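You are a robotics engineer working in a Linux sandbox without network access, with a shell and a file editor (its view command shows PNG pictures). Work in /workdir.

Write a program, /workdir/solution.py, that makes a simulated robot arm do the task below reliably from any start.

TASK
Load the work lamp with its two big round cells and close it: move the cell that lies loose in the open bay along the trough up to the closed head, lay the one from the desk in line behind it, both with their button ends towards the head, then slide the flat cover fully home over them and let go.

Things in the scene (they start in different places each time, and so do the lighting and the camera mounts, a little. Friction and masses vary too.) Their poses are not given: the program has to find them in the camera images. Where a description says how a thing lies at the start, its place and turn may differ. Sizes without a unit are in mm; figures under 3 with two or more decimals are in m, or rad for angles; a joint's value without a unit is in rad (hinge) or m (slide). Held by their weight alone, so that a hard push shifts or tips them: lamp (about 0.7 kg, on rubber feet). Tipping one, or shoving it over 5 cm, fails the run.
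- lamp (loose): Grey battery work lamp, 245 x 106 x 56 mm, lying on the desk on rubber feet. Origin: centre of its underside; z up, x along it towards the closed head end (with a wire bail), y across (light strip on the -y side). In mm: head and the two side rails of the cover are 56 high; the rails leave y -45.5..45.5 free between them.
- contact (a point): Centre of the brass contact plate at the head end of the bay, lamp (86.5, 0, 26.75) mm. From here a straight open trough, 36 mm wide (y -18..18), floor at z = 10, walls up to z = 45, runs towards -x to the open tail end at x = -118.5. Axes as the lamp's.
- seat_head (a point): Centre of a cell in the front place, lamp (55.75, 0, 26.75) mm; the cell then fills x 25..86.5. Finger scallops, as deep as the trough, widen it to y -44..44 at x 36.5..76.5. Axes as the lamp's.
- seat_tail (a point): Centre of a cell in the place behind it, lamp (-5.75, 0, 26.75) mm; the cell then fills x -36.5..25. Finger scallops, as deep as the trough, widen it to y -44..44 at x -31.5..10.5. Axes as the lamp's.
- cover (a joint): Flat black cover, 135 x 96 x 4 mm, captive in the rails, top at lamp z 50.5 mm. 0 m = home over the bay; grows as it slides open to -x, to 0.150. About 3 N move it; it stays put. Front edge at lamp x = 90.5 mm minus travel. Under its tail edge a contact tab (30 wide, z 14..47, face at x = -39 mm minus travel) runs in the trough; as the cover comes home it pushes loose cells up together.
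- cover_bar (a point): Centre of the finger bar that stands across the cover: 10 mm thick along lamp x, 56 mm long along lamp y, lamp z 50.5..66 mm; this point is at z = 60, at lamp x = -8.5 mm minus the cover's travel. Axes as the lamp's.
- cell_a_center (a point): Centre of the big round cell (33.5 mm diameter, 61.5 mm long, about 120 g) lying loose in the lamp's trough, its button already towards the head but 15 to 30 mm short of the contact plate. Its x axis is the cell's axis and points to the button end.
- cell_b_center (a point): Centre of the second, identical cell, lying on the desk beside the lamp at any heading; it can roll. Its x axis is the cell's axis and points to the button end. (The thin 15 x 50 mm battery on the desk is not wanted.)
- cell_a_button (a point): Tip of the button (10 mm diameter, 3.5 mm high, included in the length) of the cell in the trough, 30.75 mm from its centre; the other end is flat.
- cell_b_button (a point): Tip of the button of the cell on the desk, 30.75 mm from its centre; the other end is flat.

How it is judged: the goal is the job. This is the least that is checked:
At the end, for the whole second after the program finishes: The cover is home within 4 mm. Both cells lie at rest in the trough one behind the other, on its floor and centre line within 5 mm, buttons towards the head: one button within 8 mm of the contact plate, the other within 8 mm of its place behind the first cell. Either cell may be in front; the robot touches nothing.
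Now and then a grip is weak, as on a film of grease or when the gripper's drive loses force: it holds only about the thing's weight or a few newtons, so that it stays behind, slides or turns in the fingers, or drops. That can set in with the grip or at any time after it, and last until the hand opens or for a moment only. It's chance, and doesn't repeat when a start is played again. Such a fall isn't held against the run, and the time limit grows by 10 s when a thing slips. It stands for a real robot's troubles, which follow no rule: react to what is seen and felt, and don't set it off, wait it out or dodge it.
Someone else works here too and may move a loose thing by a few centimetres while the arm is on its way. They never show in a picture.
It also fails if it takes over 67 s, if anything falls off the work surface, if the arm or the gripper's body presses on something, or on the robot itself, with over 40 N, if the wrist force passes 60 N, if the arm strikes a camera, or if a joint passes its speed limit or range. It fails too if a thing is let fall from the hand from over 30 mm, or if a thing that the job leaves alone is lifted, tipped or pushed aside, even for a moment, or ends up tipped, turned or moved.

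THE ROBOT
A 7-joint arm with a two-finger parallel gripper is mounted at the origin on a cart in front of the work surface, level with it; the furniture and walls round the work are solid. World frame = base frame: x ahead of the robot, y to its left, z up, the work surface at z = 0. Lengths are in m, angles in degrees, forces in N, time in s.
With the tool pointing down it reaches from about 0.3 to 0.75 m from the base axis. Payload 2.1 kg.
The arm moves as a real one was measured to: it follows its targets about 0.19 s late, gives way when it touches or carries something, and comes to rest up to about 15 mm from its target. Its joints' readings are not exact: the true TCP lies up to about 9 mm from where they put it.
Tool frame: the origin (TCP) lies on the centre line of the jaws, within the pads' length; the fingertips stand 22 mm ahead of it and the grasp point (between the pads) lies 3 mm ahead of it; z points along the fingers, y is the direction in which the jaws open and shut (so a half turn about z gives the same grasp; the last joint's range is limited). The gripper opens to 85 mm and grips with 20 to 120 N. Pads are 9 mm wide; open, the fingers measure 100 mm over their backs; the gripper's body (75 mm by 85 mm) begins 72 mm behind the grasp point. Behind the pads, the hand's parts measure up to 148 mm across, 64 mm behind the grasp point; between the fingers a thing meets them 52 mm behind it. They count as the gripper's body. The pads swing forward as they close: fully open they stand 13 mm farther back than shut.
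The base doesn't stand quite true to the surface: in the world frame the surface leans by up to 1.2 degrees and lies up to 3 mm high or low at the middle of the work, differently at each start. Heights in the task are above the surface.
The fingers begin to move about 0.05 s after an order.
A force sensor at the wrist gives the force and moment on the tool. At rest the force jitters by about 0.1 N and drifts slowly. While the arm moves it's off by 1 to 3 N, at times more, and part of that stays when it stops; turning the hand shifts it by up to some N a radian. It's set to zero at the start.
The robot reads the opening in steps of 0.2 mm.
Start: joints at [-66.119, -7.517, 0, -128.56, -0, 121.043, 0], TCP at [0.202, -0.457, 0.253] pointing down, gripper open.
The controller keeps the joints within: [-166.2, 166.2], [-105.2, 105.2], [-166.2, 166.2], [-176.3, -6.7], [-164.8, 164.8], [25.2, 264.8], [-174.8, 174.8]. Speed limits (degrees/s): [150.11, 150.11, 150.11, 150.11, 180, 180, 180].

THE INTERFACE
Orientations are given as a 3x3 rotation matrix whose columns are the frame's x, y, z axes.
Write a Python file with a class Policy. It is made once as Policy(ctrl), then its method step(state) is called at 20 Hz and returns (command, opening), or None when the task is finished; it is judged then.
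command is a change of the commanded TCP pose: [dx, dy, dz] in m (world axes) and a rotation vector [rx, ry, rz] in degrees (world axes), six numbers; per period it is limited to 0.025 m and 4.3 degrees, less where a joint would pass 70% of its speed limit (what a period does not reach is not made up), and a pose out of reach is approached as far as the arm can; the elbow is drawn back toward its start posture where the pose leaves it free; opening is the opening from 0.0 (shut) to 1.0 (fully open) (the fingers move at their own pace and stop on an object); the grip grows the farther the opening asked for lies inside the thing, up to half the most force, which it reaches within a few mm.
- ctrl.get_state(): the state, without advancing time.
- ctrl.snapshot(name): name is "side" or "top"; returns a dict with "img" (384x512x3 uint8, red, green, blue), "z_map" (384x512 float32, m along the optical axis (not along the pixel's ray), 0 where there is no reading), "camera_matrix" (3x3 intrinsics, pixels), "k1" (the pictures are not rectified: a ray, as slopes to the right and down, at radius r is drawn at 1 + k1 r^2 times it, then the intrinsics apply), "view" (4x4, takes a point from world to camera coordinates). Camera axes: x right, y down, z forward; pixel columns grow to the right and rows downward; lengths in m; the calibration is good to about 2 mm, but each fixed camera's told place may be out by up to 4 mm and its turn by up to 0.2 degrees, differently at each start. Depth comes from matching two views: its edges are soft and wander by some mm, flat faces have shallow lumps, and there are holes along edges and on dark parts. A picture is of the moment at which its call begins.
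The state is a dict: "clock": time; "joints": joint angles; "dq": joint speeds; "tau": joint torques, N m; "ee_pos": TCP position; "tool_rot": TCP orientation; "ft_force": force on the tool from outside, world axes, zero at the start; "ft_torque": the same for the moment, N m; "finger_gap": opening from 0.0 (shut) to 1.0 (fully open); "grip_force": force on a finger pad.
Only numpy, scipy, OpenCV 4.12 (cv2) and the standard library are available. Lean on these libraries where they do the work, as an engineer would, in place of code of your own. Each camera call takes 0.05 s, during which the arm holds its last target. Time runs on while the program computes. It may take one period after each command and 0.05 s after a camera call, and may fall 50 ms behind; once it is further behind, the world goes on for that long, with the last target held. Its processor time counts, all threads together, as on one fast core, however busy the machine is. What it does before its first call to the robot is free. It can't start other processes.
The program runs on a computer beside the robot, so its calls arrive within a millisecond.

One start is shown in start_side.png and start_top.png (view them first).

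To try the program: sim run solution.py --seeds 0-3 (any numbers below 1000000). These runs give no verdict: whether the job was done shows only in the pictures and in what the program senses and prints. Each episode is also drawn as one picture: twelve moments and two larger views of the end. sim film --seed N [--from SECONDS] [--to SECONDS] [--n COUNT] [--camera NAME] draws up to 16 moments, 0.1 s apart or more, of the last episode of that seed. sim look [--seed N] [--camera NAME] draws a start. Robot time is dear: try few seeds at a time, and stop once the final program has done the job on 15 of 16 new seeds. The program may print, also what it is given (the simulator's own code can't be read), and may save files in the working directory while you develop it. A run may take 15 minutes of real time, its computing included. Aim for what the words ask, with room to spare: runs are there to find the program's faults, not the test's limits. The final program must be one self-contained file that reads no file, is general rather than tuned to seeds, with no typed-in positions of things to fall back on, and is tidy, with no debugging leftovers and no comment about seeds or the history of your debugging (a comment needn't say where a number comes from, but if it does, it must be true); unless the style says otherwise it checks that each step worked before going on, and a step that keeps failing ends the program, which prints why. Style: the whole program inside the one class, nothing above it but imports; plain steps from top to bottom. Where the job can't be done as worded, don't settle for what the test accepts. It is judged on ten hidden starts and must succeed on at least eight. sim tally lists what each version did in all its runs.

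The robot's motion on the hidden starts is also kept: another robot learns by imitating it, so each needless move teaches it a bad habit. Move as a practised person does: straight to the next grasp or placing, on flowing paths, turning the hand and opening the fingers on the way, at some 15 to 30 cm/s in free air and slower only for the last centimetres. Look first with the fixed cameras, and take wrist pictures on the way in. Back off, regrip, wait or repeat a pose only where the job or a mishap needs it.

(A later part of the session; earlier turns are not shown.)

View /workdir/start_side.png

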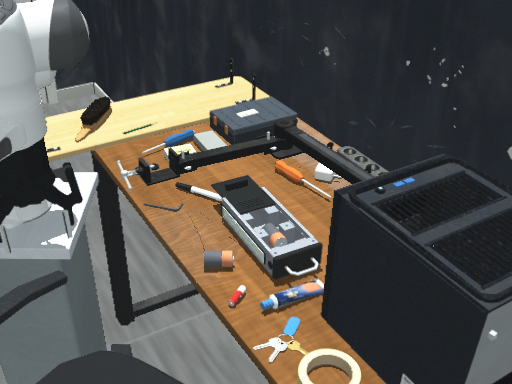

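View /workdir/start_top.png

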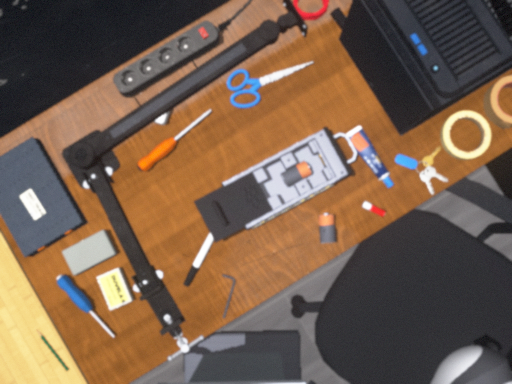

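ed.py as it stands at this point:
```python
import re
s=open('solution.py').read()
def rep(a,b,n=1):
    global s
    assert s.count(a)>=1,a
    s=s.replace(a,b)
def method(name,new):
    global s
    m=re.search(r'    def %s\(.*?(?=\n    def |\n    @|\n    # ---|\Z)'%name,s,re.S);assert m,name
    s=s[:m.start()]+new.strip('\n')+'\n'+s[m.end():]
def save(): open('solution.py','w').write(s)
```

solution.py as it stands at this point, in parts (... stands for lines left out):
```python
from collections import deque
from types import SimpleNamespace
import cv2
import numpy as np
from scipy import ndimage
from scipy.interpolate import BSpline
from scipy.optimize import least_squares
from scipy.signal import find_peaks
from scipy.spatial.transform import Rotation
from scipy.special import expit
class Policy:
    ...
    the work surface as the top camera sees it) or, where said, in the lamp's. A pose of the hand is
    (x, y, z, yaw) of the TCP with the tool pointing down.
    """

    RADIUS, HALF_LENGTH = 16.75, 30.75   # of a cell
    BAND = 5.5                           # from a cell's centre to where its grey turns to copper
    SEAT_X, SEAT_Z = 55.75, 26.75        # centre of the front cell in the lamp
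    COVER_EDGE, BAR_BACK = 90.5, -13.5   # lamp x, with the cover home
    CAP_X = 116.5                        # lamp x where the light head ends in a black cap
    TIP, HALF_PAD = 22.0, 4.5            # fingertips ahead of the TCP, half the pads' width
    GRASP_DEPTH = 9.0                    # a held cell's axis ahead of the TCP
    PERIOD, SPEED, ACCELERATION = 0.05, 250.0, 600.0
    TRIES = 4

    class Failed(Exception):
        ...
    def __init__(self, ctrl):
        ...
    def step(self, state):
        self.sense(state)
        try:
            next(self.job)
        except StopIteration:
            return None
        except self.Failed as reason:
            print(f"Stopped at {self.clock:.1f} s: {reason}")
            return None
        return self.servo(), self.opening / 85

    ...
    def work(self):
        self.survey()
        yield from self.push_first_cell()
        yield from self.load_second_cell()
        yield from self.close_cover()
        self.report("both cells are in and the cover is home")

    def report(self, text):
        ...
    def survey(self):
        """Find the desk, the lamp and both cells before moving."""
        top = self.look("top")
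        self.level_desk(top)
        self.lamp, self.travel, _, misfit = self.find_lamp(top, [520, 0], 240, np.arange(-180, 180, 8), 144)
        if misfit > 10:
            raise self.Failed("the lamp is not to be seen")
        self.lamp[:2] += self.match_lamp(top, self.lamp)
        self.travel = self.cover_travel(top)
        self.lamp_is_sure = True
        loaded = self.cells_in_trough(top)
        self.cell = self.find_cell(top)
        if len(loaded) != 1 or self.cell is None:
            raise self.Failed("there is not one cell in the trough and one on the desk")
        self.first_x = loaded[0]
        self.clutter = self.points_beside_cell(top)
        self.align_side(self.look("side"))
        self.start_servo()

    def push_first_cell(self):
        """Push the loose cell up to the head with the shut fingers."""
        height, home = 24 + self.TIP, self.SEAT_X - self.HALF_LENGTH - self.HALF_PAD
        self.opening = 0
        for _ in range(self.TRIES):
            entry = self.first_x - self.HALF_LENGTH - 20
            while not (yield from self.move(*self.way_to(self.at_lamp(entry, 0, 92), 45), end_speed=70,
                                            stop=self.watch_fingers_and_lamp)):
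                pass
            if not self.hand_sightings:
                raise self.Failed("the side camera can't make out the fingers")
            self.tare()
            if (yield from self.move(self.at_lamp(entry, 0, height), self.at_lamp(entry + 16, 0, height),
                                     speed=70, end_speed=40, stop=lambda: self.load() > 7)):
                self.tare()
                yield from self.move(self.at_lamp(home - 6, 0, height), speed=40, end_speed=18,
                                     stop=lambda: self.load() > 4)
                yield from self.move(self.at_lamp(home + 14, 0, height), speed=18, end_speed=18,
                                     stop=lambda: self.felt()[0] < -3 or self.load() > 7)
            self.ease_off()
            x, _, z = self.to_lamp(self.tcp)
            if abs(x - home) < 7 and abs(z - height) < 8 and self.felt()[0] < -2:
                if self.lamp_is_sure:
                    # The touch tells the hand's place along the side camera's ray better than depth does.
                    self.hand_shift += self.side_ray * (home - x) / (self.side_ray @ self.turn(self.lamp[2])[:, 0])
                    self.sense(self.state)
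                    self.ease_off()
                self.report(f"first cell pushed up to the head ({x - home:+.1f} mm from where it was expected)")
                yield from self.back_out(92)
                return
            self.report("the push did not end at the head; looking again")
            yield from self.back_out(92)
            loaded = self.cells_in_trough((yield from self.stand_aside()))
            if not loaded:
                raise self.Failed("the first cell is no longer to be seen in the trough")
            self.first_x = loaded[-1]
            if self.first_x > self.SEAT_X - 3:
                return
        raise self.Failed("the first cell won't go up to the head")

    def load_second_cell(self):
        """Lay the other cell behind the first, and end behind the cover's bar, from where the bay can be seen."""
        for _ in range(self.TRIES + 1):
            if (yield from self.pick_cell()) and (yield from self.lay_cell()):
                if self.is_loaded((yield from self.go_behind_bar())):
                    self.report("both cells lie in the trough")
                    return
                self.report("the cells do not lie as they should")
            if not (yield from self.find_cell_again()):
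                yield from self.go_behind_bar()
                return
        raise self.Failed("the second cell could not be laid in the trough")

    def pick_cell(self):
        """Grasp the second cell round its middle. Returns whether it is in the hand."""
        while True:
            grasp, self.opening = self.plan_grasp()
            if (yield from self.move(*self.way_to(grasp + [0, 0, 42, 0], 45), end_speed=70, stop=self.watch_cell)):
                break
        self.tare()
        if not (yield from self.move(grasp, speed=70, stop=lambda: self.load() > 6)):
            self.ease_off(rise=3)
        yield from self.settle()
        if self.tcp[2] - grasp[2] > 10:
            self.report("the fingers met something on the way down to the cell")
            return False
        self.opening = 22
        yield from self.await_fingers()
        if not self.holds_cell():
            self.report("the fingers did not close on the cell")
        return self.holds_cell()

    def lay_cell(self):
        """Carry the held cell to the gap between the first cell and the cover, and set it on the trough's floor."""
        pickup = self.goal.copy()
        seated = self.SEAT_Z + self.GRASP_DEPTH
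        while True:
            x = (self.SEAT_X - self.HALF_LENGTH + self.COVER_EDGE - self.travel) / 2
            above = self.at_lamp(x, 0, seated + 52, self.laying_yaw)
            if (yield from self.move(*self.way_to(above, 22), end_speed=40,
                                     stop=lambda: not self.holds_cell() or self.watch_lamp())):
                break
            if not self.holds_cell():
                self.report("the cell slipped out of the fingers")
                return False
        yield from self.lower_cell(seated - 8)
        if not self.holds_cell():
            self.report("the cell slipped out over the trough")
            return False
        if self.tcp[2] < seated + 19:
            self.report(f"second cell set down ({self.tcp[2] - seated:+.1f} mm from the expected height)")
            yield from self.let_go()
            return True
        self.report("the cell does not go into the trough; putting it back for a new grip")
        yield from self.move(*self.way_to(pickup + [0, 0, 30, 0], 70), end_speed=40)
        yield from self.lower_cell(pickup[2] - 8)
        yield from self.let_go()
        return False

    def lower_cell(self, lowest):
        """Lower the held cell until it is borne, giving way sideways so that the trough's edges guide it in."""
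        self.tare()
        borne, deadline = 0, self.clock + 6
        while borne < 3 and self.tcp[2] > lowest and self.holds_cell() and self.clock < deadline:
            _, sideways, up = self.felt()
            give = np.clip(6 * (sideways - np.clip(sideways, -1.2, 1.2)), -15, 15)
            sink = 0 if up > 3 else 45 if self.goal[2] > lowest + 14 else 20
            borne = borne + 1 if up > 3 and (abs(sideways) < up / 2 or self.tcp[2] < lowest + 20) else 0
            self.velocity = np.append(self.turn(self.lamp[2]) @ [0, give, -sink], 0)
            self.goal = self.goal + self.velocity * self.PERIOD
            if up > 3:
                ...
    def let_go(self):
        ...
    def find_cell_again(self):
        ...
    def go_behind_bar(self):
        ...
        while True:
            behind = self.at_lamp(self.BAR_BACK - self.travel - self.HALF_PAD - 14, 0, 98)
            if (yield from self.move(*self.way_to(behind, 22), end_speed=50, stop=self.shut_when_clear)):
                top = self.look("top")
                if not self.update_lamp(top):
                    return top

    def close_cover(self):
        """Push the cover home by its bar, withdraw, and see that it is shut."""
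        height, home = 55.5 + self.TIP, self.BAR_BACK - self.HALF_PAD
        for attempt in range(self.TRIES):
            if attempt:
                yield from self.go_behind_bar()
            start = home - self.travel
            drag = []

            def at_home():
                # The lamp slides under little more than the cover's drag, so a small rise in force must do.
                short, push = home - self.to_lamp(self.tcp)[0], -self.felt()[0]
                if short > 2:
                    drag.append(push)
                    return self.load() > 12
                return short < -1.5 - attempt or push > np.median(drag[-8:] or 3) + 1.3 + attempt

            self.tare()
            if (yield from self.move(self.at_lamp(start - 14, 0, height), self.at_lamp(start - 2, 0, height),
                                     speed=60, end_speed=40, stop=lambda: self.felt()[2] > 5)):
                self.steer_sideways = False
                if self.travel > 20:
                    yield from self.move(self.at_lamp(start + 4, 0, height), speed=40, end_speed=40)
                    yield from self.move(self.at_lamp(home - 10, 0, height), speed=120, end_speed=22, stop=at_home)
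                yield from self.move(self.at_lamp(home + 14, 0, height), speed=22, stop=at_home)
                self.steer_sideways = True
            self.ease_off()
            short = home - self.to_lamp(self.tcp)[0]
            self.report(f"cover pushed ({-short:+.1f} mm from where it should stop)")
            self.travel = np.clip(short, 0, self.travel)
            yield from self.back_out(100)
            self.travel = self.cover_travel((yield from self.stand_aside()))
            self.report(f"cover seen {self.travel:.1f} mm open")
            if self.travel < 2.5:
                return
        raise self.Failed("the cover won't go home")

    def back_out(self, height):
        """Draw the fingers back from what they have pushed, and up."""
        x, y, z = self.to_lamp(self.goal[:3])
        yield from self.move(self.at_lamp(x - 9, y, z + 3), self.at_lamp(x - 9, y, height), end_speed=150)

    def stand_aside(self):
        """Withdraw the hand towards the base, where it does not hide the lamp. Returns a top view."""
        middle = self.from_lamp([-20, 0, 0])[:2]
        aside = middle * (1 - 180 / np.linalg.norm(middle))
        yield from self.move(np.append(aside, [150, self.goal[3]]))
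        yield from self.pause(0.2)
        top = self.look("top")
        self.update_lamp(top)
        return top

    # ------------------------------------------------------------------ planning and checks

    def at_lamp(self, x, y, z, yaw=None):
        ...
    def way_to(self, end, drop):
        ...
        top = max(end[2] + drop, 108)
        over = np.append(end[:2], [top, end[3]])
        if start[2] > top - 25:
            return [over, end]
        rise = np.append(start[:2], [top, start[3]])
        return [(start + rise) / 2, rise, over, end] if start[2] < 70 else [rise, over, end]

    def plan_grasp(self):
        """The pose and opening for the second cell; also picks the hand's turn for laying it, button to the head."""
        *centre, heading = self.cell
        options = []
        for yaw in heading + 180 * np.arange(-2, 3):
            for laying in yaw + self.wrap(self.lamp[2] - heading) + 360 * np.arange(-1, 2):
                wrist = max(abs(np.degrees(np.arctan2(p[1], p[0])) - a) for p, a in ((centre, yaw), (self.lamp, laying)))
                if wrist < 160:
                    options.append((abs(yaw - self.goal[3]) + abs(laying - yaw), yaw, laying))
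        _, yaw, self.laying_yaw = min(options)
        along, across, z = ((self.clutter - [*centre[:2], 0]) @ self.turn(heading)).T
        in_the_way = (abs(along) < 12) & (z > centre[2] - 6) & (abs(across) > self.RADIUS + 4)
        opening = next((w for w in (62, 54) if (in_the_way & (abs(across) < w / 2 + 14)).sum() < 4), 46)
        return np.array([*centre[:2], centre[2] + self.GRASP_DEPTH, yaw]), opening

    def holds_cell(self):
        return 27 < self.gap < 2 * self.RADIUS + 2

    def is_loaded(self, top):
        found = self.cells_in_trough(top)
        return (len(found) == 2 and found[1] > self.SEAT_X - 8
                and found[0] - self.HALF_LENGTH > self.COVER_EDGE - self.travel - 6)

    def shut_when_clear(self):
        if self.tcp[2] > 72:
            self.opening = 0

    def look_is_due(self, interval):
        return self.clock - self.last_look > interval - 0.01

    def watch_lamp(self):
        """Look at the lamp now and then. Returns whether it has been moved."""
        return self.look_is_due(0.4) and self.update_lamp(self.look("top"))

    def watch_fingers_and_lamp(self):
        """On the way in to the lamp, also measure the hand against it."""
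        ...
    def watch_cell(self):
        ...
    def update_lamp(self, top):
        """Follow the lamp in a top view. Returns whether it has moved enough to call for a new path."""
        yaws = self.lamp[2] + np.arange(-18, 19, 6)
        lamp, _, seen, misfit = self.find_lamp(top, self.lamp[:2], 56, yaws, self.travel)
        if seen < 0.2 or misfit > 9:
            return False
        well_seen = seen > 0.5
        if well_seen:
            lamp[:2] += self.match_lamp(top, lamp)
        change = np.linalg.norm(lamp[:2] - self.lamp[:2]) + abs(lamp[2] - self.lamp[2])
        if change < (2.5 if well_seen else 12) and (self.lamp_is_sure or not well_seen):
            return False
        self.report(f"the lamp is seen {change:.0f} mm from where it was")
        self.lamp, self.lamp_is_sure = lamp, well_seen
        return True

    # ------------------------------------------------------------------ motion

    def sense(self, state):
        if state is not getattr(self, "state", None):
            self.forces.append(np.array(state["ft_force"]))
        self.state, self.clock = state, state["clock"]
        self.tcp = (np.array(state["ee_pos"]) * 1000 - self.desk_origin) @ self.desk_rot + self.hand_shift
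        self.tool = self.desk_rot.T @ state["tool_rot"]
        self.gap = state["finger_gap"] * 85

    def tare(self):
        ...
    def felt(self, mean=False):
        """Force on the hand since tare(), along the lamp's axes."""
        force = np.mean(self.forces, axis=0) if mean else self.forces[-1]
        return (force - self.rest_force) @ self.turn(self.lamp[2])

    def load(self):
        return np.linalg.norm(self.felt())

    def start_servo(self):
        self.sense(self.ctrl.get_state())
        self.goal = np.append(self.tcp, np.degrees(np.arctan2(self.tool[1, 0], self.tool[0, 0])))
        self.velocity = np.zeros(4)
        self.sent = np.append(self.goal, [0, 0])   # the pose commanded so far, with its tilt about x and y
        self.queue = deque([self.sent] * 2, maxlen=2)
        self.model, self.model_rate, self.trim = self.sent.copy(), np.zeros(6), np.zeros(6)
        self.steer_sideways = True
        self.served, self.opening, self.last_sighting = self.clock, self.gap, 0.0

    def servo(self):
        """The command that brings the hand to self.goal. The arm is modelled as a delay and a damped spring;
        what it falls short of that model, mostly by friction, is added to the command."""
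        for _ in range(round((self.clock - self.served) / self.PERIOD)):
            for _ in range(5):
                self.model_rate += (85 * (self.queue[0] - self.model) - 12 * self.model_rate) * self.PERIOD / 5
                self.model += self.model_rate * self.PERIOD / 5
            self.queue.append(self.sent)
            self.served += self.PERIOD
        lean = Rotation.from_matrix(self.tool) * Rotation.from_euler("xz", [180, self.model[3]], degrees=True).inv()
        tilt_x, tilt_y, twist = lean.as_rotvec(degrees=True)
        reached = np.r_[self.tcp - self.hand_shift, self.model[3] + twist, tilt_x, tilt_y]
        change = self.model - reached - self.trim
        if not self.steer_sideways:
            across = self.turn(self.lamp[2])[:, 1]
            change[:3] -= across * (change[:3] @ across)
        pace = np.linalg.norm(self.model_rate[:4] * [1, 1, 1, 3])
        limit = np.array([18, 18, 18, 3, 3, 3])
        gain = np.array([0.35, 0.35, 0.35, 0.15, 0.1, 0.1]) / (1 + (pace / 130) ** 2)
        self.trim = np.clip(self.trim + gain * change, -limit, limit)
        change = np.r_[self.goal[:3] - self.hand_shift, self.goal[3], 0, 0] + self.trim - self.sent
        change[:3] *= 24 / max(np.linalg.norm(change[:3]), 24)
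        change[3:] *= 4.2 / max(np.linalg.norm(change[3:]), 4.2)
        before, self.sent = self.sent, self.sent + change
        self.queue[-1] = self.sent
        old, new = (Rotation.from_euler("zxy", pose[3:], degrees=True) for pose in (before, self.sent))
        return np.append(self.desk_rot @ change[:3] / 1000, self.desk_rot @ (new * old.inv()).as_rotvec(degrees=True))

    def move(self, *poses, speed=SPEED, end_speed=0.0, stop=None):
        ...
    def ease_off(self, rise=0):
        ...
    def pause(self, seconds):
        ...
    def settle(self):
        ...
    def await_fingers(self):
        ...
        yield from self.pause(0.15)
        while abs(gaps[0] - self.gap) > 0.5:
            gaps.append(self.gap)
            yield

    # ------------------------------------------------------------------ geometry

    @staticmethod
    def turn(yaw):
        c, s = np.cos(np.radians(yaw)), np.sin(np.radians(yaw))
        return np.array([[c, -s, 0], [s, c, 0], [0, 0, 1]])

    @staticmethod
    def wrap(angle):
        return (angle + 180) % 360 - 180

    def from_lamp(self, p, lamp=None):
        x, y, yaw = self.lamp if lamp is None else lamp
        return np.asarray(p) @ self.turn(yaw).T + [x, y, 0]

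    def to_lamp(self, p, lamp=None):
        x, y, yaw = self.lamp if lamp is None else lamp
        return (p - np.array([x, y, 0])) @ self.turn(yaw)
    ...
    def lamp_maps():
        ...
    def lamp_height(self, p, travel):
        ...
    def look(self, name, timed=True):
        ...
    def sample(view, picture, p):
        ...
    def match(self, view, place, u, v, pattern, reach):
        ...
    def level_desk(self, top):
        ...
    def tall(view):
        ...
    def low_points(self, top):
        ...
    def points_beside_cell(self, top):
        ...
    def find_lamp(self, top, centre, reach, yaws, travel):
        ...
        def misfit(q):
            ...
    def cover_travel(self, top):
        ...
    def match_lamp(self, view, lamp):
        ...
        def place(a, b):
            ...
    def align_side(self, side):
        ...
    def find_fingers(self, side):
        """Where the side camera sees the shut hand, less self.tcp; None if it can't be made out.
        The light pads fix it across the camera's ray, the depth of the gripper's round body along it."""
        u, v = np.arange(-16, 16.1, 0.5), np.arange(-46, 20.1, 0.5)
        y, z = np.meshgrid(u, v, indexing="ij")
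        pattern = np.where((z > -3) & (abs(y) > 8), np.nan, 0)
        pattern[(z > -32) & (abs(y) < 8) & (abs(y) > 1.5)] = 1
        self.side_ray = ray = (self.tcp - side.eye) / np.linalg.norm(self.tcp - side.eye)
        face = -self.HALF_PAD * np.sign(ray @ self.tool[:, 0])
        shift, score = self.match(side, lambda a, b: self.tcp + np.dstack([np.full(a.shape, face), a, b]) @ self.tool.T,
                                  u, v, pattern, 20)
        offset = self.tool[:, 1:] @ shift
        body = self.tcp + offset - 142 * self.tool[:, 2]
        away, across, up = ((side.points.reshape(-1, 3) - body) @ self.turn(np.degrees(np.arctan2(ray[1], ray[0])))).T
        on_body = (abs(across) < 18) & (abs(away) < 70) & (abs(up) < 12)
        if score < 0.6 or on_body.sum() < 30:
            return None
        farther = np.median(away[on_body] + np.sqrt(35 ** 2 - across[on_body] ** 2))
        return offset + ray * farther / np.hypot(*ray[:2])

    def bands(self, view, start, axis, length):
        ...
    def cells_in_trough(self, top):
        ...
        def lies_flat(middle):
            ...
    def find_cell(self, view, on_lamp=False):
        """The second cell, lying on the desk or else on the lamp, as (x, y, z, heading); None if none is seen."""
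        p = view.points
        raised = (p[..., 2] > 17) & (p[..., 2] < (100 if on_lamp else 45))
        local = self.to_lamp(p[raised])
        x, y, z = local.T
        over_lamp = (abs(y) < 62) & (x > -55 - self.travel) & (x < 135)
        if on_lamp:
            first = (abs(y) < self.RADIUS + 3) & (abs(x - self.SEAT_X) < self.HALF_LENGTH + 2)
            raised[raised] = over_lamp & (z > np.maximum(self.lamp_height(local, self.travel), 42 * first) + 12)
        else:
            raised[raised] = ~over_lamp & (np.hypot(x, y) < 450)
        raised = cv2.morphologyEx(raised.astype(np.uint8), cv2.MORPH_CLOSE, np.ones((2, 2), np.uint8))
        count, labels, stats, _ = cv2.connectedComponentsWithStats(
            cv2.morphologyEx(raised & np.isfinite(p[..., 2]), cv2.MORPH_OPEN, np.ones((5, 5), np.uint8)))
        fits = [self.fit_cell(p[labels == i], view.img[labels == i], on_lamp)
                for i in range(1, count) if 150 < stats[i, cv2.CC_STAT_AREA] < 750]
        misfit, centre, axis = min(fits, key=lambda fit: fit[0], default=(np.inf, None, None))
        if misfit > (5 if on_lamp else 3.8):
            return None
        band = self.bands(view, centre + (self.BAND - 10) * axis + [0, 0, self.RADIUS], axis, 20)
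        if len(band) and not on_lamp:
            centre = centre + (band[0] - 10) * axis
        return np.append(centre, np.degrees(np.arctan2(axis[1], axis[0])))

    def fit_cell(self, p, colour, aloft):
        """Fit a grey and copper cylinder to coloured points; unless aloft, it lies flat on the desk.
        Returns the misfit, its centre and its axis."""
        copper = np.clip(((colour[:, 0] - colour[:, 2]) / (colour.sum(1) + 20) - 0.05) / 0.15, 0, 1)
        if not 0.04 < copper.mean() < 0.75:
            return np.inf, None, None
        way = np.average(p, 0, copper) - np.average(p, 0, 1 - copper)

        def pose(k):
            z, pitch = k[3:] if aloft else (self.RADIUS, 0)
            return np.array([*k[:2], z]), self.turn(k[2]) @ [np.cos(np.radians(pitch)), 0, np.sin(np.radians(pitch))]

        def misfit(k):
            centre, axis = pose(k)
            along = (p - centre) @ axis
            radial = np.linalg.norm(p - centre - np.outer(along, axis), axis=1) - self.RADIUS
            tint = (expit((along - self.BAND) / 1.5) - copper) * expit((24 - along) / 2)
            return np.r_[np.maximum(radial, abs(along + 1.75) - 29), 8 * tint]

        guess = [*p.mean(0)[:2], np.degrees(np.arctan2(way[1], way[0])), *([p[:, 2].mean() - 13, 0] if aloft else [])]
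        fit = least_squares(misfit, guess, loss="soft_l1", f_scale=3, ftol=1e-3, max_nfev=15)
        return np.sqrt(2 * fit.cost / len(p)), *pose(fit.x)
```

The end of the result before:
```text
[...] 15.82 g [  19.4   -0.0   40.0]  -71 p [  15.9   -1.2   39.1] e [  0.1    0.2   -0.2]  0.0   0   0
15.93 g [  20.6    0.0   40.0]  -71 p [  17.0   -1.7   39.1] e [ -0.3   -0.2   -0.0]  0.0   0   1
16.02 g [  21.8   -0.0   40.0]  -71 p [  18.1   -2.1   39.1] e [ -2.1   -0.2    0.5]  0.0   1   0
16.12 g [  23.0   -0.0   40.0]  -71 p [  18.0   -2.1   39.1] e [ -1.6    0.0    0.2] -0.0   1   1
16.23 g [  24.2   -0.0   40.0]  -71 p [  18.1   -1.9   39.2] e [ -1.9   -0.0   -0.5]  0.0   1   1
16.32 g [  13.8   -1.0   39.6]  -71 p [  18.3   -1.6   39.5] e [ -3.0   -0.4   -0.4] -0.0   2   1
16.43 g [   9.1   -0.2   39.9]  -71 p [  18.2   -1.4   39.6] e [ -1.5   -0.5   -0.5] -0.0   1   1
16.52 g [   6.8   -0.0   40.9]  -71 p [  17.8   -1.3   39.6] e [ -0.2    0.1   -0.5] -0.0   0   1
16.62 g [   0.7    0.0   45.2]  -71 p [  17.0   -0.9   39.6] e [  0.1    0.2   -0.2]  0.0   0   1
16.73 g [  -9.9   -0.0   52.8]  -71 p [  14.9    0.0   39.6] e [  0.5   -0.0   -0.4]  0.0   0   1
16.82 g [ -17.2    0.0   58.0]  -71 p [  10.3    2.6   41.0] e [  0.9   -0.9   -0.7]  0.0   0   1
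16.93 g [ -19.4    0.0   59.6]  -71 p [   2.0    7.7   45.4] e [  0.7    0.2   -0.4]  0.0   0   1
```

```bash
cd /workdir; cat > ident2.py <<'E'
import pickle,numpy as np
from scipy.spatial.transform import Rotation as Ro
from scipy.optimize import least_squares
np.set_printoptions(suppress=True,linewidth=200,precision=2)
def jac(q):
    T=np.eye(4);Z=[];O=[]
    for a,d,al,t in zip((0,0,0,82.5,-82.5,0,88),(333,0,316,0,384,0,0),(0,-90,90,90,-90,90,90),q):
        A=np.eye(4);A[:3,:3]=Ro.from_euler('XZ',[al,t],degrees=True).as_matrix();A[:3,3]=[a,0,0]+A[:3,2]*d;T=T@A;Z.append(T[:3,2]);O.append(T[:3,3])
    return np.array(Z),np.array(O),T
D=[]
for k in (2,3,4,6,7):
    log,_=pickle.load(open(f'logs/{k}.pkl','rb'));rows=[]
    for l in log:
        st=l['st'];Z,O,T=jac(st['joints']);p=st['ee_pos']*1e3;J=np.vstack([np.cross(Z,p-O).T,Z.T])
        lean=(Ro.from_matrix(st['tool_rot'])*Ro.from_euler('xz',[180,l['model'][3]],degrees=True).inv()).as_rotvec(degrees=True)
        rows.append((l['t'],J,l['model'][:3]-(l['tcp']-l['hs']),-lean[2],l['goal'],l['model'],st['joints'],st['dq'],np.linalg.norm(l['f']),l['tcp'][2]))
    print(k,(p-T[:3,3])@T[:3,:3]);D.append(rows)
pickle.dump(D,open('/tmp/D.pkl','wb'))
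def feats(rows,w,kind,src):
    t=np.array([r[0] for r in rows]);m=np.array([r[5] for r in rows]);g=np.array([r[4] for r in rows]);v=np.gradient(m,t,axis=0);a=np.gradient(v,t,axis=0)
    s=np.zeros(7);F=[];Y=[]
    for i,r in enumerate(rows):
        J=r[1];Ji=np.linalg.pinv(J*np.r_[1e-3,1e-3,1e-3,1,1,1][:,None]);tw=lambda x:Ji@np.r_[x[:3]*1e-3,0,0,np.radians(x[3])]
        if i:
            if src=='act': dq=np.radians(r[6]-rows[i-1][6])
            else:
                gi=lambda tt:np.array([np.interp(tt,t,g[:,j]) for j in range(4)]);dq=tw(gi(t[i]-.2)-gi(t[i-1]-.2))
            s=np.clip(s+dq/w,-1,1)
        Jm=J*np.r_[1e-3,1e-3,1e-3,1,1,1][:,None]
        C=J if kind=='J' else J@np.linalg.inv(Jm.T@np.diag([750,750,750,15,15,15])@Jm+np.diag([40,30,50,25,35,25,10]))*100
        C=C[[0,1,2,5]]*np.array([1,1,1,57.3*2])[:,None]*1e-3
        if r[9]>100 or r[8]<2.5 and r[9]>0:
            F.append(np.hstack([C*s,C*tw(v[i]),C*tw(a[i]),C]));Y.append(np.r_[r[2],r[3]*2])
    return np.array(F),np.array(Y)
for kind in 'JK':
  for src,w in (('act',.001),('act',.004),('goal',.001),('goal',.003),('goal',.008)):
    FY=[feats(r,w,kind,src) for r in D];F=np.concatenate([f for f,y in FY]);Y=np.concatenate([y for f,y in FY])
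    for name,cols in (('const',np.r_[21:28]),('fric',np.r_[0:7,21:28]),('fric+v',np.r_[0:14,21:28]),('all',np.r_[:28])):
        A=F[...,cols].reshape(-1,len(cols));c=np.linalg.lstsq(A,Y.ravel(),rcond=None)[0]
        print(kind,src,w,name,np.sqrt((((A@c).reshape(-1,4)-Y)**2).mean(0)),c[:21] if name=='all' else c[:7] if name=='fric' else '')
E
python3 ident2.py
```

```text
2 [ -0.    -0.   276.43]
3 [ -0.    -0.   276.43]
4 [ -0.    -0.   276.43]
6 [  0.    -0.   276.43]
7 [  0.    -0.   276.43]
J act 0.001 const [10.6   4.45  6.2   2.31] 
J act 0.001 fric [8.55 3.58 6.02 1.82] [ 2.6   8.82  3.05 11.46  9.4  12.64 14.96]
J act 0.001 fric+v [4.09 2.75 3.45 1.16] 
J act 0.001 all [3.33 2.77 3.26 1.07] [  0.89   1.87   1.6    3.78   8.53   4.37   9.45  31.81 104.47  22.01  95.25  78.25 122.31  43.88   2.97 -11.4    5.48 -10.87  -6.94 -23.5   -6.93]
J act 0.004 const [10.6   4.45  6.2   2.31] 
J act 0.004 fric [8.5  3.8  6.   1.92] [ 2.54  9.25  2.88 11.6   9.98 14.78 14.47]
J act 0.004 fric+v [4.13 2.84 3.39 1.26] 
J act 0.004 all [3.42 2.88 3.21 1.17] [  0.51   1.91   0.89   3.65   8.66   4.68   8.54  35.08 104.51  26.05  95.39  84.61 121.68  45.21   2.42 -11.12   5.35 -10.55  -8.65 -22.89  -7.06]
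J goal 0.001 const [10.6   4.45  6.2   2.31] 
J goal 0.001 fric [9.61 4.05 5.82 1.78] [ 2.24  8.16  2.21 10.09 10.9   2.95 15.75]
J goal 0.001 fric+v [4.52 3.03 3.42 1.5 ] 
J goal 0.001 all [3.69 3.1  3.23 1.36] [  0.4   -0.22   0.05   0.95   6.48   2.79   7.44  33.72 110.71  35.52 102.12  66.58 119.51  40.5    1.83 -11.67   3.82 -11.54 -20.01 -26.6   -9.04]
J goal 0.003 const [10.6   4.45  6.2   2.31] 
J goal 0.003 fric [9.5  3.88 5.83 1.66] [ 2.3   8.89  2.15 11.18 13.38  4.22 16.2 ]
J goal 0.003 fric+v [4.48 2.9  3.44 1.43] 
J goal 0.003 all [3.63 2.98 3.25 1.29] [  0.66   0.48  -0.2    2.07   9.94   4.15   9.12  30.66 109.07  38.88 100.15  43.42 114.54  36.07   1.93 -11.84   3.57 -11.72 -16.5  -26.73  -8.39]
J goal 0.008 const [10.6   4.45  6.2   2.31] 
J goal 0.008 fric [9.35 3.74 5.69 1.6 ] [ 2.55 10.55  1.55 13.18 17.07  6.35 15.36]
J goal 0.008 fric+v [4.46 2.64 3.45 1.29] 
J goal 0.008 all [3.59 2.72 3.28 1.19] [  1.06   1.04  -1.11   2.67  15.04   5.42   9.44  27.89 107.64  45.54  98.85  17.   110.4   33.7    2.42 -11.99   2.65 -11.94  -8.37 -26.43  -7.12]
K act 0.001 const [10.47  4.51  6.19  2.39] 
K act 0.001 fric [6.4  3.15 4.22 1.86] [11.11 25.18 22.74 29.88 10.56 19.7   4.47]
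K act 0.001 fric+v [3.04 2.49 2.42 1.27] 
K act 0.001 all [2.44 2.28 2.45 1.17] [  4.51  11.19  11.88  14.67   9.68   7.22   2.41 103.04  68.6  139.4   84.15  65.1   51.81  11.81  23.9   -4.48  32.28  -9.53 -38.21  -6.6   -1.9 ]
K act 0.004 const [10.47  4.51  6.19  2.39] 
K act 0.004 fric [6.52 3.47 4.36 1.94] [10.45 24.79 20.68 28.87 10.8  21.46  4.32]
K act 0.004 fric+v [3.04 2.62 2.47 1.35] 
K act 0.004 all [2.55 2.47 2.5  1.26] [  2.36  11.33   5.66  13.73   9.4    6.76   2.06 114.97  69.86 172.63  86.43  65.06  55.9   12.16  20.93  -3.44  32.02  -9.08 -41.37  -5.63  -1.94]
K goal 0.001 const [10.47  4.51  6.19  2.39] 
K goal 0.001 fric [7.84 4.   4.66 1.82] [ 8.39 25.19 12.29 24.16 13.29  7.8   4.09]
K goal 0.001 fric+v [4.26 2.89 2.8  1.56] 
K goal 0.001 all [3.49 2.73 2.79 1.42] [ -0.77   6.82   1.15   6.04   3.84   4.53   1.49 124.33  78.63 205.9   95.82  65.81  44.95  10.96  16.01  -6.48  30.17 -12.93 -58.96 -16.07  -2.35]
K goal 0.003 const [10.47  4.51  6.19  2.39] 
K goal 0.003 fric [7.71 3.86 4.58 1.71] [ 9.75 25.44 10.12 26.35 16.71  8.97  4.53]
K goal 0.003 fric+v [4.22 2.8  2.77 1.48] 
K goal 0.003 all [3.43 2.65 2.76 1.34] [  0.71   7.2   -1.93   7.97   7.73   6.75   2.28 117.24  77.79 220.45  92.91  37.61  34.91   9.37  17.11  -6.76  27.37 -12.79 -54.29 -15.07  -2.19]
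K goal 0.008 const [10.47  4.51  6.19  2.39] 
K goal 0.008 fric [7.52 3.7  4.45 1.61] [11.7  26.41  4.35 28.49 22.63  9.44  4.68]
K goal 0.008 fric+v [4.11 2.57 2.71 1.33] 
K goal 0.008 all [3.3  2.45 2.71 1.21] [  3.11   8.2  -11.56  10.01  13.47   9.1    2.66 109.18  75.63 267.7   89.93   1.27  26.74   8.21  18.04  -6.98  20.01 -12.58 -41.52 -13.26  -1.8 ]
```

```bash
cd /workdir; cat > e3.py <<'E'
from ed import *
rep("""        yield from self.push_first_cell()
        yield from self.load_second_cell()
""","""        yield from self.seat_first_cell()
        yield from self.load_second_cell()
""")
method('push_first_cell','''
    def seat_first_cell(self):
        """Bring the cell in the trough up to the head, unless it is there."""
        for _ in range(self.TRIES):
            if self.first_is_home():
                return
            mend = self.push_first_cell if self.first_x < self.CAUGHT_X - 4 else self.free_first_cell
            if not (yield from mend()):
                self.report("the first cell did not move as it should; looking again")
                yield from self.stand_aside()
        if not self.first_is_home():
            raise self.Failed("the first cell won't go up to the head")

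    def push_first_cell(self):
        """Push the loose cell along the trough with the fingertips. Returns whether it is clear where it stopped."""
        height, behind = 30 + self.TIP, self.HALF_LENGTH + self.HALF_PAD
        self.opening = 0
        while not (yield from self.move(*self.way_to(self.at_lamp(-27, 0, 95), 45), end_speed=60,
                                        stop=self.watch_fingers_and_lamp)):
            pass
        if not self.hand_sightings:
            raise self.Failed("the side camera can't make out the fingers")
        self.opening = 9   # two tips a little apart keep the cell square
        self.tare()
        if (yield from self.move(self.at_lamp(-26, 0, height), self.at_lamp(-12, 0, height),
                                 speed=70, end_speed=35, stop=lambda: self.load() > 6)):
            self.tare()
            yield from self.move(self.at_lamp(self.CAUGHT_X - behind, 0, height), speed=35, end_speed=20,
                                 stop=lambda: self.load() > 4)
            yield from self.move(self.at_lamp(self.SEAT_X - behind + 16, 0, height), speed=20, end_speed=20,
                                 stop=lambda: self.felt()[0] < -2.3 or self.load() > 6)
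        self.ease_off()
        x, _, z = self.to_lamp(self.tcp)
        stopped = self.CAUGHT_X - 6 < x + behind < self.SEAT_X + 8 and abs(z - height) < 6 and self.felt()[0] < -2
        if stopped:
            # It stops at the contact plate, or with its shoulder caught on the end of the front scallop.
            estimates = [x + behind, *self.centres_in_trough(self.look("side"), self.CAUGHT_X - 10)]
            self.first_x = min(self.SEAT_X, self.CAUGHT_X, key=lambda stop: abs(stop - np.mean(estimates)))
            self.report(f"first cell {'is at the head' if self.first_is_home() else 'has caught on the scallop'} {np.round(estimates,1)}")
            if self.lamp_is_sure:
                # The touch tells the hand's place along the side camera's ray better than depth does.
                along_lamp = self.side_ray @ self.turn(self.lamp[2])[:, 0]
                self.correct_hand(self.side_ray * (self.first_x - behind - x) / along_lamp)
        yield from self.back_out(92)
        return stopped

    def free_first_cell(self):
        """Take the caught cell by its front end, which centres it, and slide it home. Returns whether it went."""
        grasp = self.at_lamp(self.first_x + 5, 0, self.SEAT_Z + self.GRASP_DEPTH + 4)
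        if not (yield from self.grasp(lambda: (grasp, 50))):
            yield from self.let_go()
            return False
        x, _, z = self.to_lamp(self.tcp)
        for y in (0, 2.5, -2.5):
            if y:
                yield from self.move(self.at_lamp(x - 2, y, z), speed=20)
                yield from self.pause(0.3)
            self.tare()
            yield from self.move(self.at_lamp(x + 20, y, z), speed=20,
                                 stop=lambda: self.felt()[0] < -3 or self.to_lamp(self.tcp)[0] > x + 9)
            self.ease_off()
            went = self.to_lamp(self.tcp)[0] - x > (self.SEAT_X - self.first_x) * 0.6
            if went:
                self.first_x = self.SEAT_X
                self.report("first cell freed and slid up to the head")
                break
        yield from self.let_go()
        return went
''')
method('load_second_cell','''
    def load_second_cell(self):
        """Lay the other cell behind the first, and end behind the cover's bar, from where the bay can be seen."""
        for _ in range(self.TRIES + 1):
            yield from self.seat_first_cell()
            if (yield from self.pick_cell()) and (yield from self.lay_cell()):
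                if self.is_loaded((yield from self.go_behind_bar())):
                    self.report("both cells lie in the trough")
                    return
                self.report("the cells are not seen to lie as they should")
            if not (yield from self.find_cell_again()):
                yield from self.go_behind_bar()
                return
        raise self.Failed("the second cell could not be laid in the trough")
''')
method('pick_cell','''
    def pick_cell(self):
        """Grasp the second cell round its middle. Returns whether it is in the hand."""
        if self.opening_for_cell() is None:
            yield from self.pull_cell_clear()
            return False
        held = (yield from self.grasp(self.plan_grasp, self.watch_cell)) and self.holds_cell()
        if not held:
            self.report("the fingers did not get hold of the cell")
        return held

    def pull_cell_clear(self):
        """Take a cell that lies too close to something by its ends, and set it down farther off."""
        self.report("no room for the fingers beside the cell; drawing it clear")
        *centre, heading = self.cell
        yaw = min(heading + 90 + 180 * np.arange(-2, 2), key=lambda a: abs(a - self.bearing(centre)))
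        pose = np.array([*centre[:2], centre[2] + self.GRASP_DEPTH - 2, yaw])
        if (yield from self.grasp(lambda: (pose, 80), shut_to=48)):
            along, across, z = self.clutter_round_cell()
            crowded = (abs(along) < 40) & (abs(across) < 70) & (z > 10)
            away = np.append(self.turn(heading)[:, 1], 0) * -np.sign(across[crowded].sum()) * 35
            yield from self.move(pose + [0, 0, 12, 0], pose + away + [0, 0, 12, 0], speed=100)
            yield from self.put_on_desk()
        else:
            yield from self.let_go()

    def grasp(self, plan, watch=None, shut_to=22):
        """Go to the pose that plan() gives with the opening it gives, anew whenever watch() is true, and grip.
        Returns whether the fingers got down there and closed on something."""
        arrived = False
        while not arrived:
            pose, opening = plan()

            def on_the_way():
                if self.tcp[2] > 72 or self.opening >= opening:
                    self.opening = opening
                return watch is not None and watch()

            arrived = yield from self.move(*self.way_to(pose + [0, 0, 45, 0], 45), end_speed=70, stop=on_the_way)
        self.opening = opening
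        self.tare()
        deadline = self.clock + 1.6
        if (yield from self.move(pose, speed=70, stop=lambda: self.load() > 5)):
            while np.linalg.norm(pose[:3] - self.tcp) > 3 and self.load() < 5 and self.clock < deadline:
                yield
        if self.load() > 5:
            self.ease_off(rise=3)
        if self.tcp[2] - pose[2] > 9:
            return False
        self.opening = shut_to
        yield from self.await_fingers()
        return self.gap > shut_to + 5
''')
rep("x = (self.SEAT_X - self.HALF_LENGTH + self.COVER_EDGE","x = (self.first_x - self.HALF_LENGTH + self.COVER_EDGE")
rep("""        yield from self.lower_cell(seated - 8)
""","""        yield from self.lower_cell(seated)
""")
rep("""        yield from self.lower_cell(pickup[2] - 8)
        yield from self.let_go()
        return False
""","""        yield from self.put_on_desk()
        return False
""")
method('lower_cell','''
    def lower_cell(self, rest):
        """Lower the held cell until it is borne, which should be with the TCP at the height rest.
        It gives way sideways, so that the trough's edges guide it in."""
        self.tare()
        borne, deadline = 0, self.clock + 5
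        while borne < 4 and self.tcp[2] > rest - 8 and self.gap > 27 and self.clock < deadline:
            _, sideways, up = self.felt()
            give = np.clip(6 * (sideways - np.clip(sideways, -1.5, 1.5)), -15, 15)
            self.steer_sideways = give == 0
            if up > 3:
                if self.tcp[2] < rest + 5:
                    break
                borne += abs(sideways) < up / 2
                self.ease_off()
                self.goal[:3] += self.turn(self.lamp[2]) @ [0, 0.1 * give, 0]
            else:
                sink = np.clip(3 * (self.goal[2] - rest), 16, 50)
                self.velocity = np.append(self.turn(self.lamp[2]) @ [0, give, -sink], 0)
                self.goal = self.goal + self.velocity * self.PERIOD
            yield
        self.steer_sideways = True
        self.ease_off()

    def put_on_desk(self):
        """Set the held cell down, and keep the fingers close round it until it can't roll away."""
        yield from self.lower_cell(self.RADIUS + self.GRASP_DEPTH)
        self.opening = self.gap + 6
        yield from self.pause(0.6)
        yield from self.let_go(by=8)
''')
method('let_go','''
    def let_go(self, by=19):
        self.opening = min(self.gap + by, 85)
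        deadline = self.clock + 0.5
        while self.gap < self.opening - 8 and self.clock < deadline:
            yield
''')
method('close_cover','''
    def close_cover(self):
        """Push the cover home by its bar, withdraw, and see that it is shut."""
        for attempt in range(self.TRIES):
            if attempt or not self.first_is_home():
                if self.travel > 100:
                    yield from self.seat_first_cell()
                yield from self.go_behind_bar()
            yield from self.push_cover(firmer=attempt)
            self.travel = self.cover_travel((yield from self.stand_aside()))
            self.report(f"the cover is seen {self.travel:.1f} mm open")
            if self.travel < 2.5:
                return
        raise self.Failed("the cover won't go home")

    def push_cover(self, firmer):
        """One push, with the fingertips behind the bar; firmer adds to the force and the reach that end it."""
        height, home = 56.5 + self.TIP, self.BAR_BACK - self.HALF_PAD
        start, drag = home - self.travel, []

        def at_home():
            # The lamp slides under little more than the cover's drag, so a small rise in force must do.
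            short, push = home - self.to_lamp(self.tcp)[0], -self.felt()[0]
            usual = np.median(drag[-8:] or 3)
            if short > 2.5:
                drag.append(push)
                return push > (usual + 2.5 + firmer if short < 12 and len(drag) > 8 else 10)
            return short < -1 - firmer or push > usual + 1.3 + firmer

        self.tare()
        if not (yield from self.move(self.at_lamp(start - 14, 0, height), self.at_lamp(start + 2, 0, height),
                                     speed=55, end_speed=40, stop=lambda: self.felt()[2] > 4)):
            if self.tcp[2] < 50.5 + self.TIP + 10:   # the tips have met the cover's top
                self.correct_hand([0, 0, 50.5 + self.TIP - self.tcp[2]])
                yield from self.move(self.at_lamp(start - 6, 0, height), self.at_lamp(start + 2, 0, height),
                                     speed=40, end_speed=40)
            else:
                yield from self.back_out(100)
                return
        self.steer_sideways = False
        if self.travel > 20:
            yield from self.move(self.at_lamp(home - 12, 0, height), speed=120, end_speed=22, stop=at_home)
        yield from self.move(self.at_lamp(home + 14, 0, height), speed=22, stop=at_home)
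        self.steer_sideways = True
        self.ease_off()
        short = home - self.to_lamp(self.tcp)[0]
        self.report(f"cover pushed ({-short:+.1f} mm from where it should stop)")
        self.travel = np.clip(short, 0, self.travel)
        yield from self.back_out(100)
''')
rep("""        yield from self.move(np.append(aside, [150, self.goal[3]]))
""","""        yield from self.move(*self.way_to(np.append(aside, [150, self.goal[3]]), 0))
""")
method('plan_grasp','''
    def plan_grasp(self):
        """The pose and opening for the second cell; also picks the hand's turn for laying it, button to the head."""
        *centre, heading = self.cell
        options = []
        for yaw in heading + 180 * np.arange(-2, 3):
            for laying in yaw + self.wrap(self.lamp[2] - heading) + 360 * np.arange(-1, 2):
                if max(abs(self.bearing(centre) - yaw), abs(self.bearing(self.lamp) - laying)) < 160:   # last joint
                    options.append((abs(yaw - self.goal[3]) + abs(laying - yaw), yaw, laying))
        _, yaw, self.laying_yaw = min(options)
        return np.array([*centre[:2], centre[2] + self.GRASP_DEPTH, yaw]), self.opening_for_cell() or 44

    def clutter_round_cell(self):
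        """What the top camera last saw apart from the second cell: along its axis, across it, and height."""
        return ((self.clutter - [*self.cell[:2], 0]) @ self.turn(self.cell[3])).T

    def opening_for_cell(self):
        """The widest opening at which the fingers have room beside the second cell; None if there is none."""
        if self.cell[2] > self.RADIUS:
            return 50
        along, across, z = self.clutter_round_cell()
        beside = (abs(along) < 14) & (abs(across) > self.RADIUS + 2)
        for opening in (62, 53, 44):
            tips, backs = (abs(across) < opening / 2 + 11) & (z > 11), (abs(across) < opening / 2 + 16) & (z > 28)
            if (beside & (tips | backs)).sum() < 5:
                return opening
        return None

    def first_is_home(self):
        return self.first_x > (self.SEAT_X + self.CAUGHT_X) / 2
''')
rep("""found[1] > self.SEAT_X - 8
""","""found[1] > self.CAUGHT_X - 4
""")
rep("""            lamp[:2] += self.match_lamp(top, lamp)
        change = np.linalg.norm(lamp[:2] - self.lamp[:2]) + abs(lamp[2] - self.lamp[2])
        if change < (2.5 if well_seen else 12) and (self.lamp_is_sure or not well_seen):
            return False
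        self.report(f"the lamp is seen {change:.0f} mm from where it was")
        self.lamp, self.lamp_is_sure = lamp, well_seen
        return True
""","""            lamp[:2] += self.match_lamp(top, lamp)
        change = np.linalg.norm(lamp[:2] - self.lamp[:2]) + abs(lamp[2] - self.lamp[2])
        moved = change > (2.5 if well_seen else 12) or (well_seen and not self.lamp_is_sure)
        if moved:
            self.report(f"the lamp is seen {change:.0f} mm from where it was")
            self.lamp, self.lamp_is_sure = lamp, well_seen
        if well_seen and self.travel > 100:
            self.first_x = max((x for x in self.cells_in_trough(top) if x > 15), default=self.first_x)
        return moved
""")
rep('''        """Follow the lamp in a top view. Returns''','''        """Follow the lamp and its first cell in a top view.
        Returns''')
rep("""    COVER_EDGE, BAR""","""    CAUGHT_X = 49.25                     # its lamp x when its shoulder meets the end of the front scallop
    COVER_EDGE, BAR""")
rep("""        if state is not getattr(self, "state", None):
            self.forces.append(np.array(state["ft_force"]))
        self.state, self.clock = state, state["clock"]
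""","""        self.clock, self.force = state["clock"], np.array(state["ft_force"])
""")
rep("""        self.sense(state)
        try""","""        self.sense(state)
        self.forces.append(self.force)
        try""")
method('felt','''
    def felt(self):
        """Force on the hand since tare(), along the lamp's axes."""
        return (self.force - self.rest_force) @ self.turn(self.lamp[2])
''')
rep("""    def start_servo(self):""","""    def correct_hand(self, shift):
        \"\"\"Take a touch as proof that the hand is not quite where it was thought to be, and stop there.\"\"\"
        self.hand_shift = self.hand_shift + shift
        self.tcp = self.tcp + shift
        self.ease_off()

    def start_servo(self):""")
rep("deque([self.sent] * 2, maxlen=2)","deque([self.sent] * 3, maxlen=3)")
rep("""        for _ in range(round((self.clock - self.served) / self.PERIOD)):
            for _ in range(5):
                self.model_rate += (85 * (self.queue[0] - self.model) - 12 * self.model_rate) * self.PERIOD / 5
""","""        self.sense(self.ctrl.get_state())
        swing = np.append(self.turn(self.bearing(self.tcp))[:, 1], [0, 0, 0])   # the arm is quicker round its base
        damping = np.diag([13.5, 13.5, 13.5, 9, 9, 9]) - 4.5 * np.outer(swing, swing)
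        for _ in range(round((self.clock - self.served) / self.PERIOD)):
            for _ in range(5):
                self.model_rate += (85 * (self.queue[0] - self.model) - damping @ self.model_rate) * self.PERIOD / 5
""")
rep("""        change = np.r_[self.goal[:3] - self.hand_shift, self.goal[3], 0, 0] + self.trim - self.sent
""","""        lead = (damping[:3, :3] - 9 * np.eye(3)) / 85 @ self.velocity[:3]   # evens out the lag
        change = np.r_[self.goal[:3] + lead - self.hand_shift, self.goal[3], 0, 0] + self.trim - self.sent
""")
rep("""    @staticmethod
    def wrap(""","""    @staticmethod
    def bearing(p):
        return np.degrees(np.arctan2(p[1], p[0]))

    @staticmethod
    def wrap(""")
rep("np.degrees(np.arctan2(self.tool[1, 0], self.tool[0, 0]))","self.bearing(self.tool[:, 0])")
rep("np.degrees(np.arctan2(ray[1], ray[0]))","self.bearing(ray)")
rep("np.degrees(np.arctan2(axis[1], axis[0]))","self.bearing(axis)")
rep("np.degrees(np.arctan2(way[1], way[0]))","self.bearing(way)")
method('settle','@@');rep("@@\n\n","")
rep("pattern = np.where((z > -3) & (abs(y) > 8), np.nan, 0)","pattern = np.where((z > -5.5) & (abs(y) > 8), np.nan, 0)")
rep("pattern[(z > -32) &","pattern[(z > -34.5) &")
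rep("np.arange(-46, 20.1, 0.5)","np.arange(-48.5, 17.6, 0.5)")
rep("- 142 * self.tool[:, 2]","- 144 * self.tool[:, 2]")
method('cells_in_trough','''
    def centres_in_trough(self, view, beyond):
        """Lamp x of the cells whose bands show in the trough beyond a given x, buttons to the head; tail first."""
        start = self.from_lamp([beyond, 0, self.SEAT_Z + self.RADIUS])
        return beyond - self.BAND + self.bands(view, start, self.turn(self.lamp[2])[:, 0], 72 - beyond)

    def cells_in_trough(self, top):
        """Lamp x of the cells that lie flat in the open trough with their buttons to the head, tail first."""
        x, y, z = self.to_lamp(self.low_points(top)).T

        def lies_flat(middle):
            ridge = z[(abs(x - middle) < 9) & (abs(y) < 6)]
            return len(ridge) > 8 and abs(np.median(ridge) - self.SEAT_Z - self.RADIUS + 1) < 6

        return [c for c in self.centres_in_trough(top, self.COVER_EDGE - self.travel)
                if lies_flat(c - 16) and lies_flat(c + 12)]
''')
save()
E
python3 e3.py;  cat solution.py devtail.py > dev.py; sim run dev.py --seeds 2-5
```

```text
seed 2: ran (19.02 s, 0.37 s of it while the program computed)
  peaks (forces smoothed over 0.04 s; joint_speed as a share of its limit): {'wrist_N': 6.33, 'joint_speed': 0.35}
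  printed:
       fingers 2.6 [2.  2.8 0.1] [ 15. -91. 149.]
       fingers 3.0 [1.5 2.4 1.8] [-18. -29. 122.]
      5.2 s  first cell is at the head [57.8 56.2]
     11.3 s  second cell set down (+2.2 mm from the expected height)
     13.1 s  both cells lie in the trough
     15.8 s  cover pushed (+0.9 mm from where it should stop)
     17.6 s  the cover is seen -0.1 mm open
     17.6 s  both cells are in and the cover is home
    log 10 lamp [ 621.6 -107.8  -75.6] travel 144 A 55.0 cell [ 490. -166.   17. -100.] hs [ 1.9  4.8 -0.4]
seed 3: ran (27.31 s, 0.41 s of it while the program computed)
  peaks (forces smoothed over 0.04 s; joint_speed as a share of its limit): {'wrist_N': 8.38, 'joint_speed': 0.36}
  printed:
       fingers 2.6 [-0.1 -0.8 -3.5] [ -9. -91. 148.]
       fingers 2.9 [-0.8 -0.1 -3.2] [-26. -25. 118.]
      4.8 s  first cell has caught on the scallop [51.  50.2]
      8.0 s  first cell freed and slid up to the head
     14.4 s  second cell set down (+3.5 mm from the expected height)
     16.2 s  both cells lie in the trough
     19.5 s  first cell freed and slid up to the head
     24.0 s  cover pushed (-0.1 mm from where it should stop)
     25.9 s  the cover is seen 0.0 mm open
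     25.9 s  both cells are in and the cover is home
    log 11 lamp [ 617.9 -127.   -63.3] travel 140 A 54.2 cell [ 466. -158.   17.  -89.] hs [-0.2  1.6 -4.6]
seed 4: ran (24.27 s, 0.38 s of it while the program computed)
  peaks (forces smoothed over 0.04 s; joint_speed as a share of its limit): {'wrist_N': 7.14, 'joint_speed': 0.34}
  printed:
       fingers 2.7 [-4.3  0.1 -1.4] [ 20. -86. 145.]
       fingers 3.0 [-5.6  1.7 -2.1] [-16. -31. 120.]
      5.2 s  first cell is at the head [54.6 51.8]
     11.2 s  second cell set down (+2.8 mm from the expected height)
     12.9 s  both cells lie in the trough
     16.3 s  first cell freed and slid up to the head
     21.0 s  cover pushed (+1.6 mm from where it should stop)
     22.9 s  the cover is seen 2.2 mm open
     22.9 s  both cells are in and the cover is home
    log 9 lamp [605.1 -82.3 -76.1] travel 145 A 54.8 cell [ 480. -124.   17. -101.] hs [-5.  -0.3 -1. ]
seed 5: ran (19.22 s, 0.42 s of it while the program computed)
  peaks (forces smoothed over 0.04 s; joint_speed as a share of its limit): {'wrist_N': 6.02, 'joint_speed': 0.35}
  printed:
       fingers 2.9 [-3.6  4.2 -3.2] [ 15. -85. 146.]
       fingers 3.2 [-4.3  0.7 -0.8] [-18. -28. 119.]
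      5.4 s  first cell is at the head [56.2 54.8]
     11.6 s  second cell set down (+2.0 mm from the expected height)
     13.3 s  both cells lie in the trough
     15.9 s  cover pushed (+0.6 mm from where it should stop)
     17.8 s  the cover is seen -0.9 mm open
     17.8 s  both cells are in and the cover is home
    log 8 lamp [622.8 -20.5 -70.9] travel 139 A 54.8 cell [ 516. -127.   17.  -94.] hs [-3.9  3.  -2.3]
seed 2 drawn, picture: /workdir/pics/film_25_2.png
seed 3 drawn, picture: /workdir/pics/film_25_3.png
seed 4 drawn, picture: /workdir/pics/film_25_4.png
seed 5 drawn, picture: /workdir/pics/film_25_5.png
4 run
```

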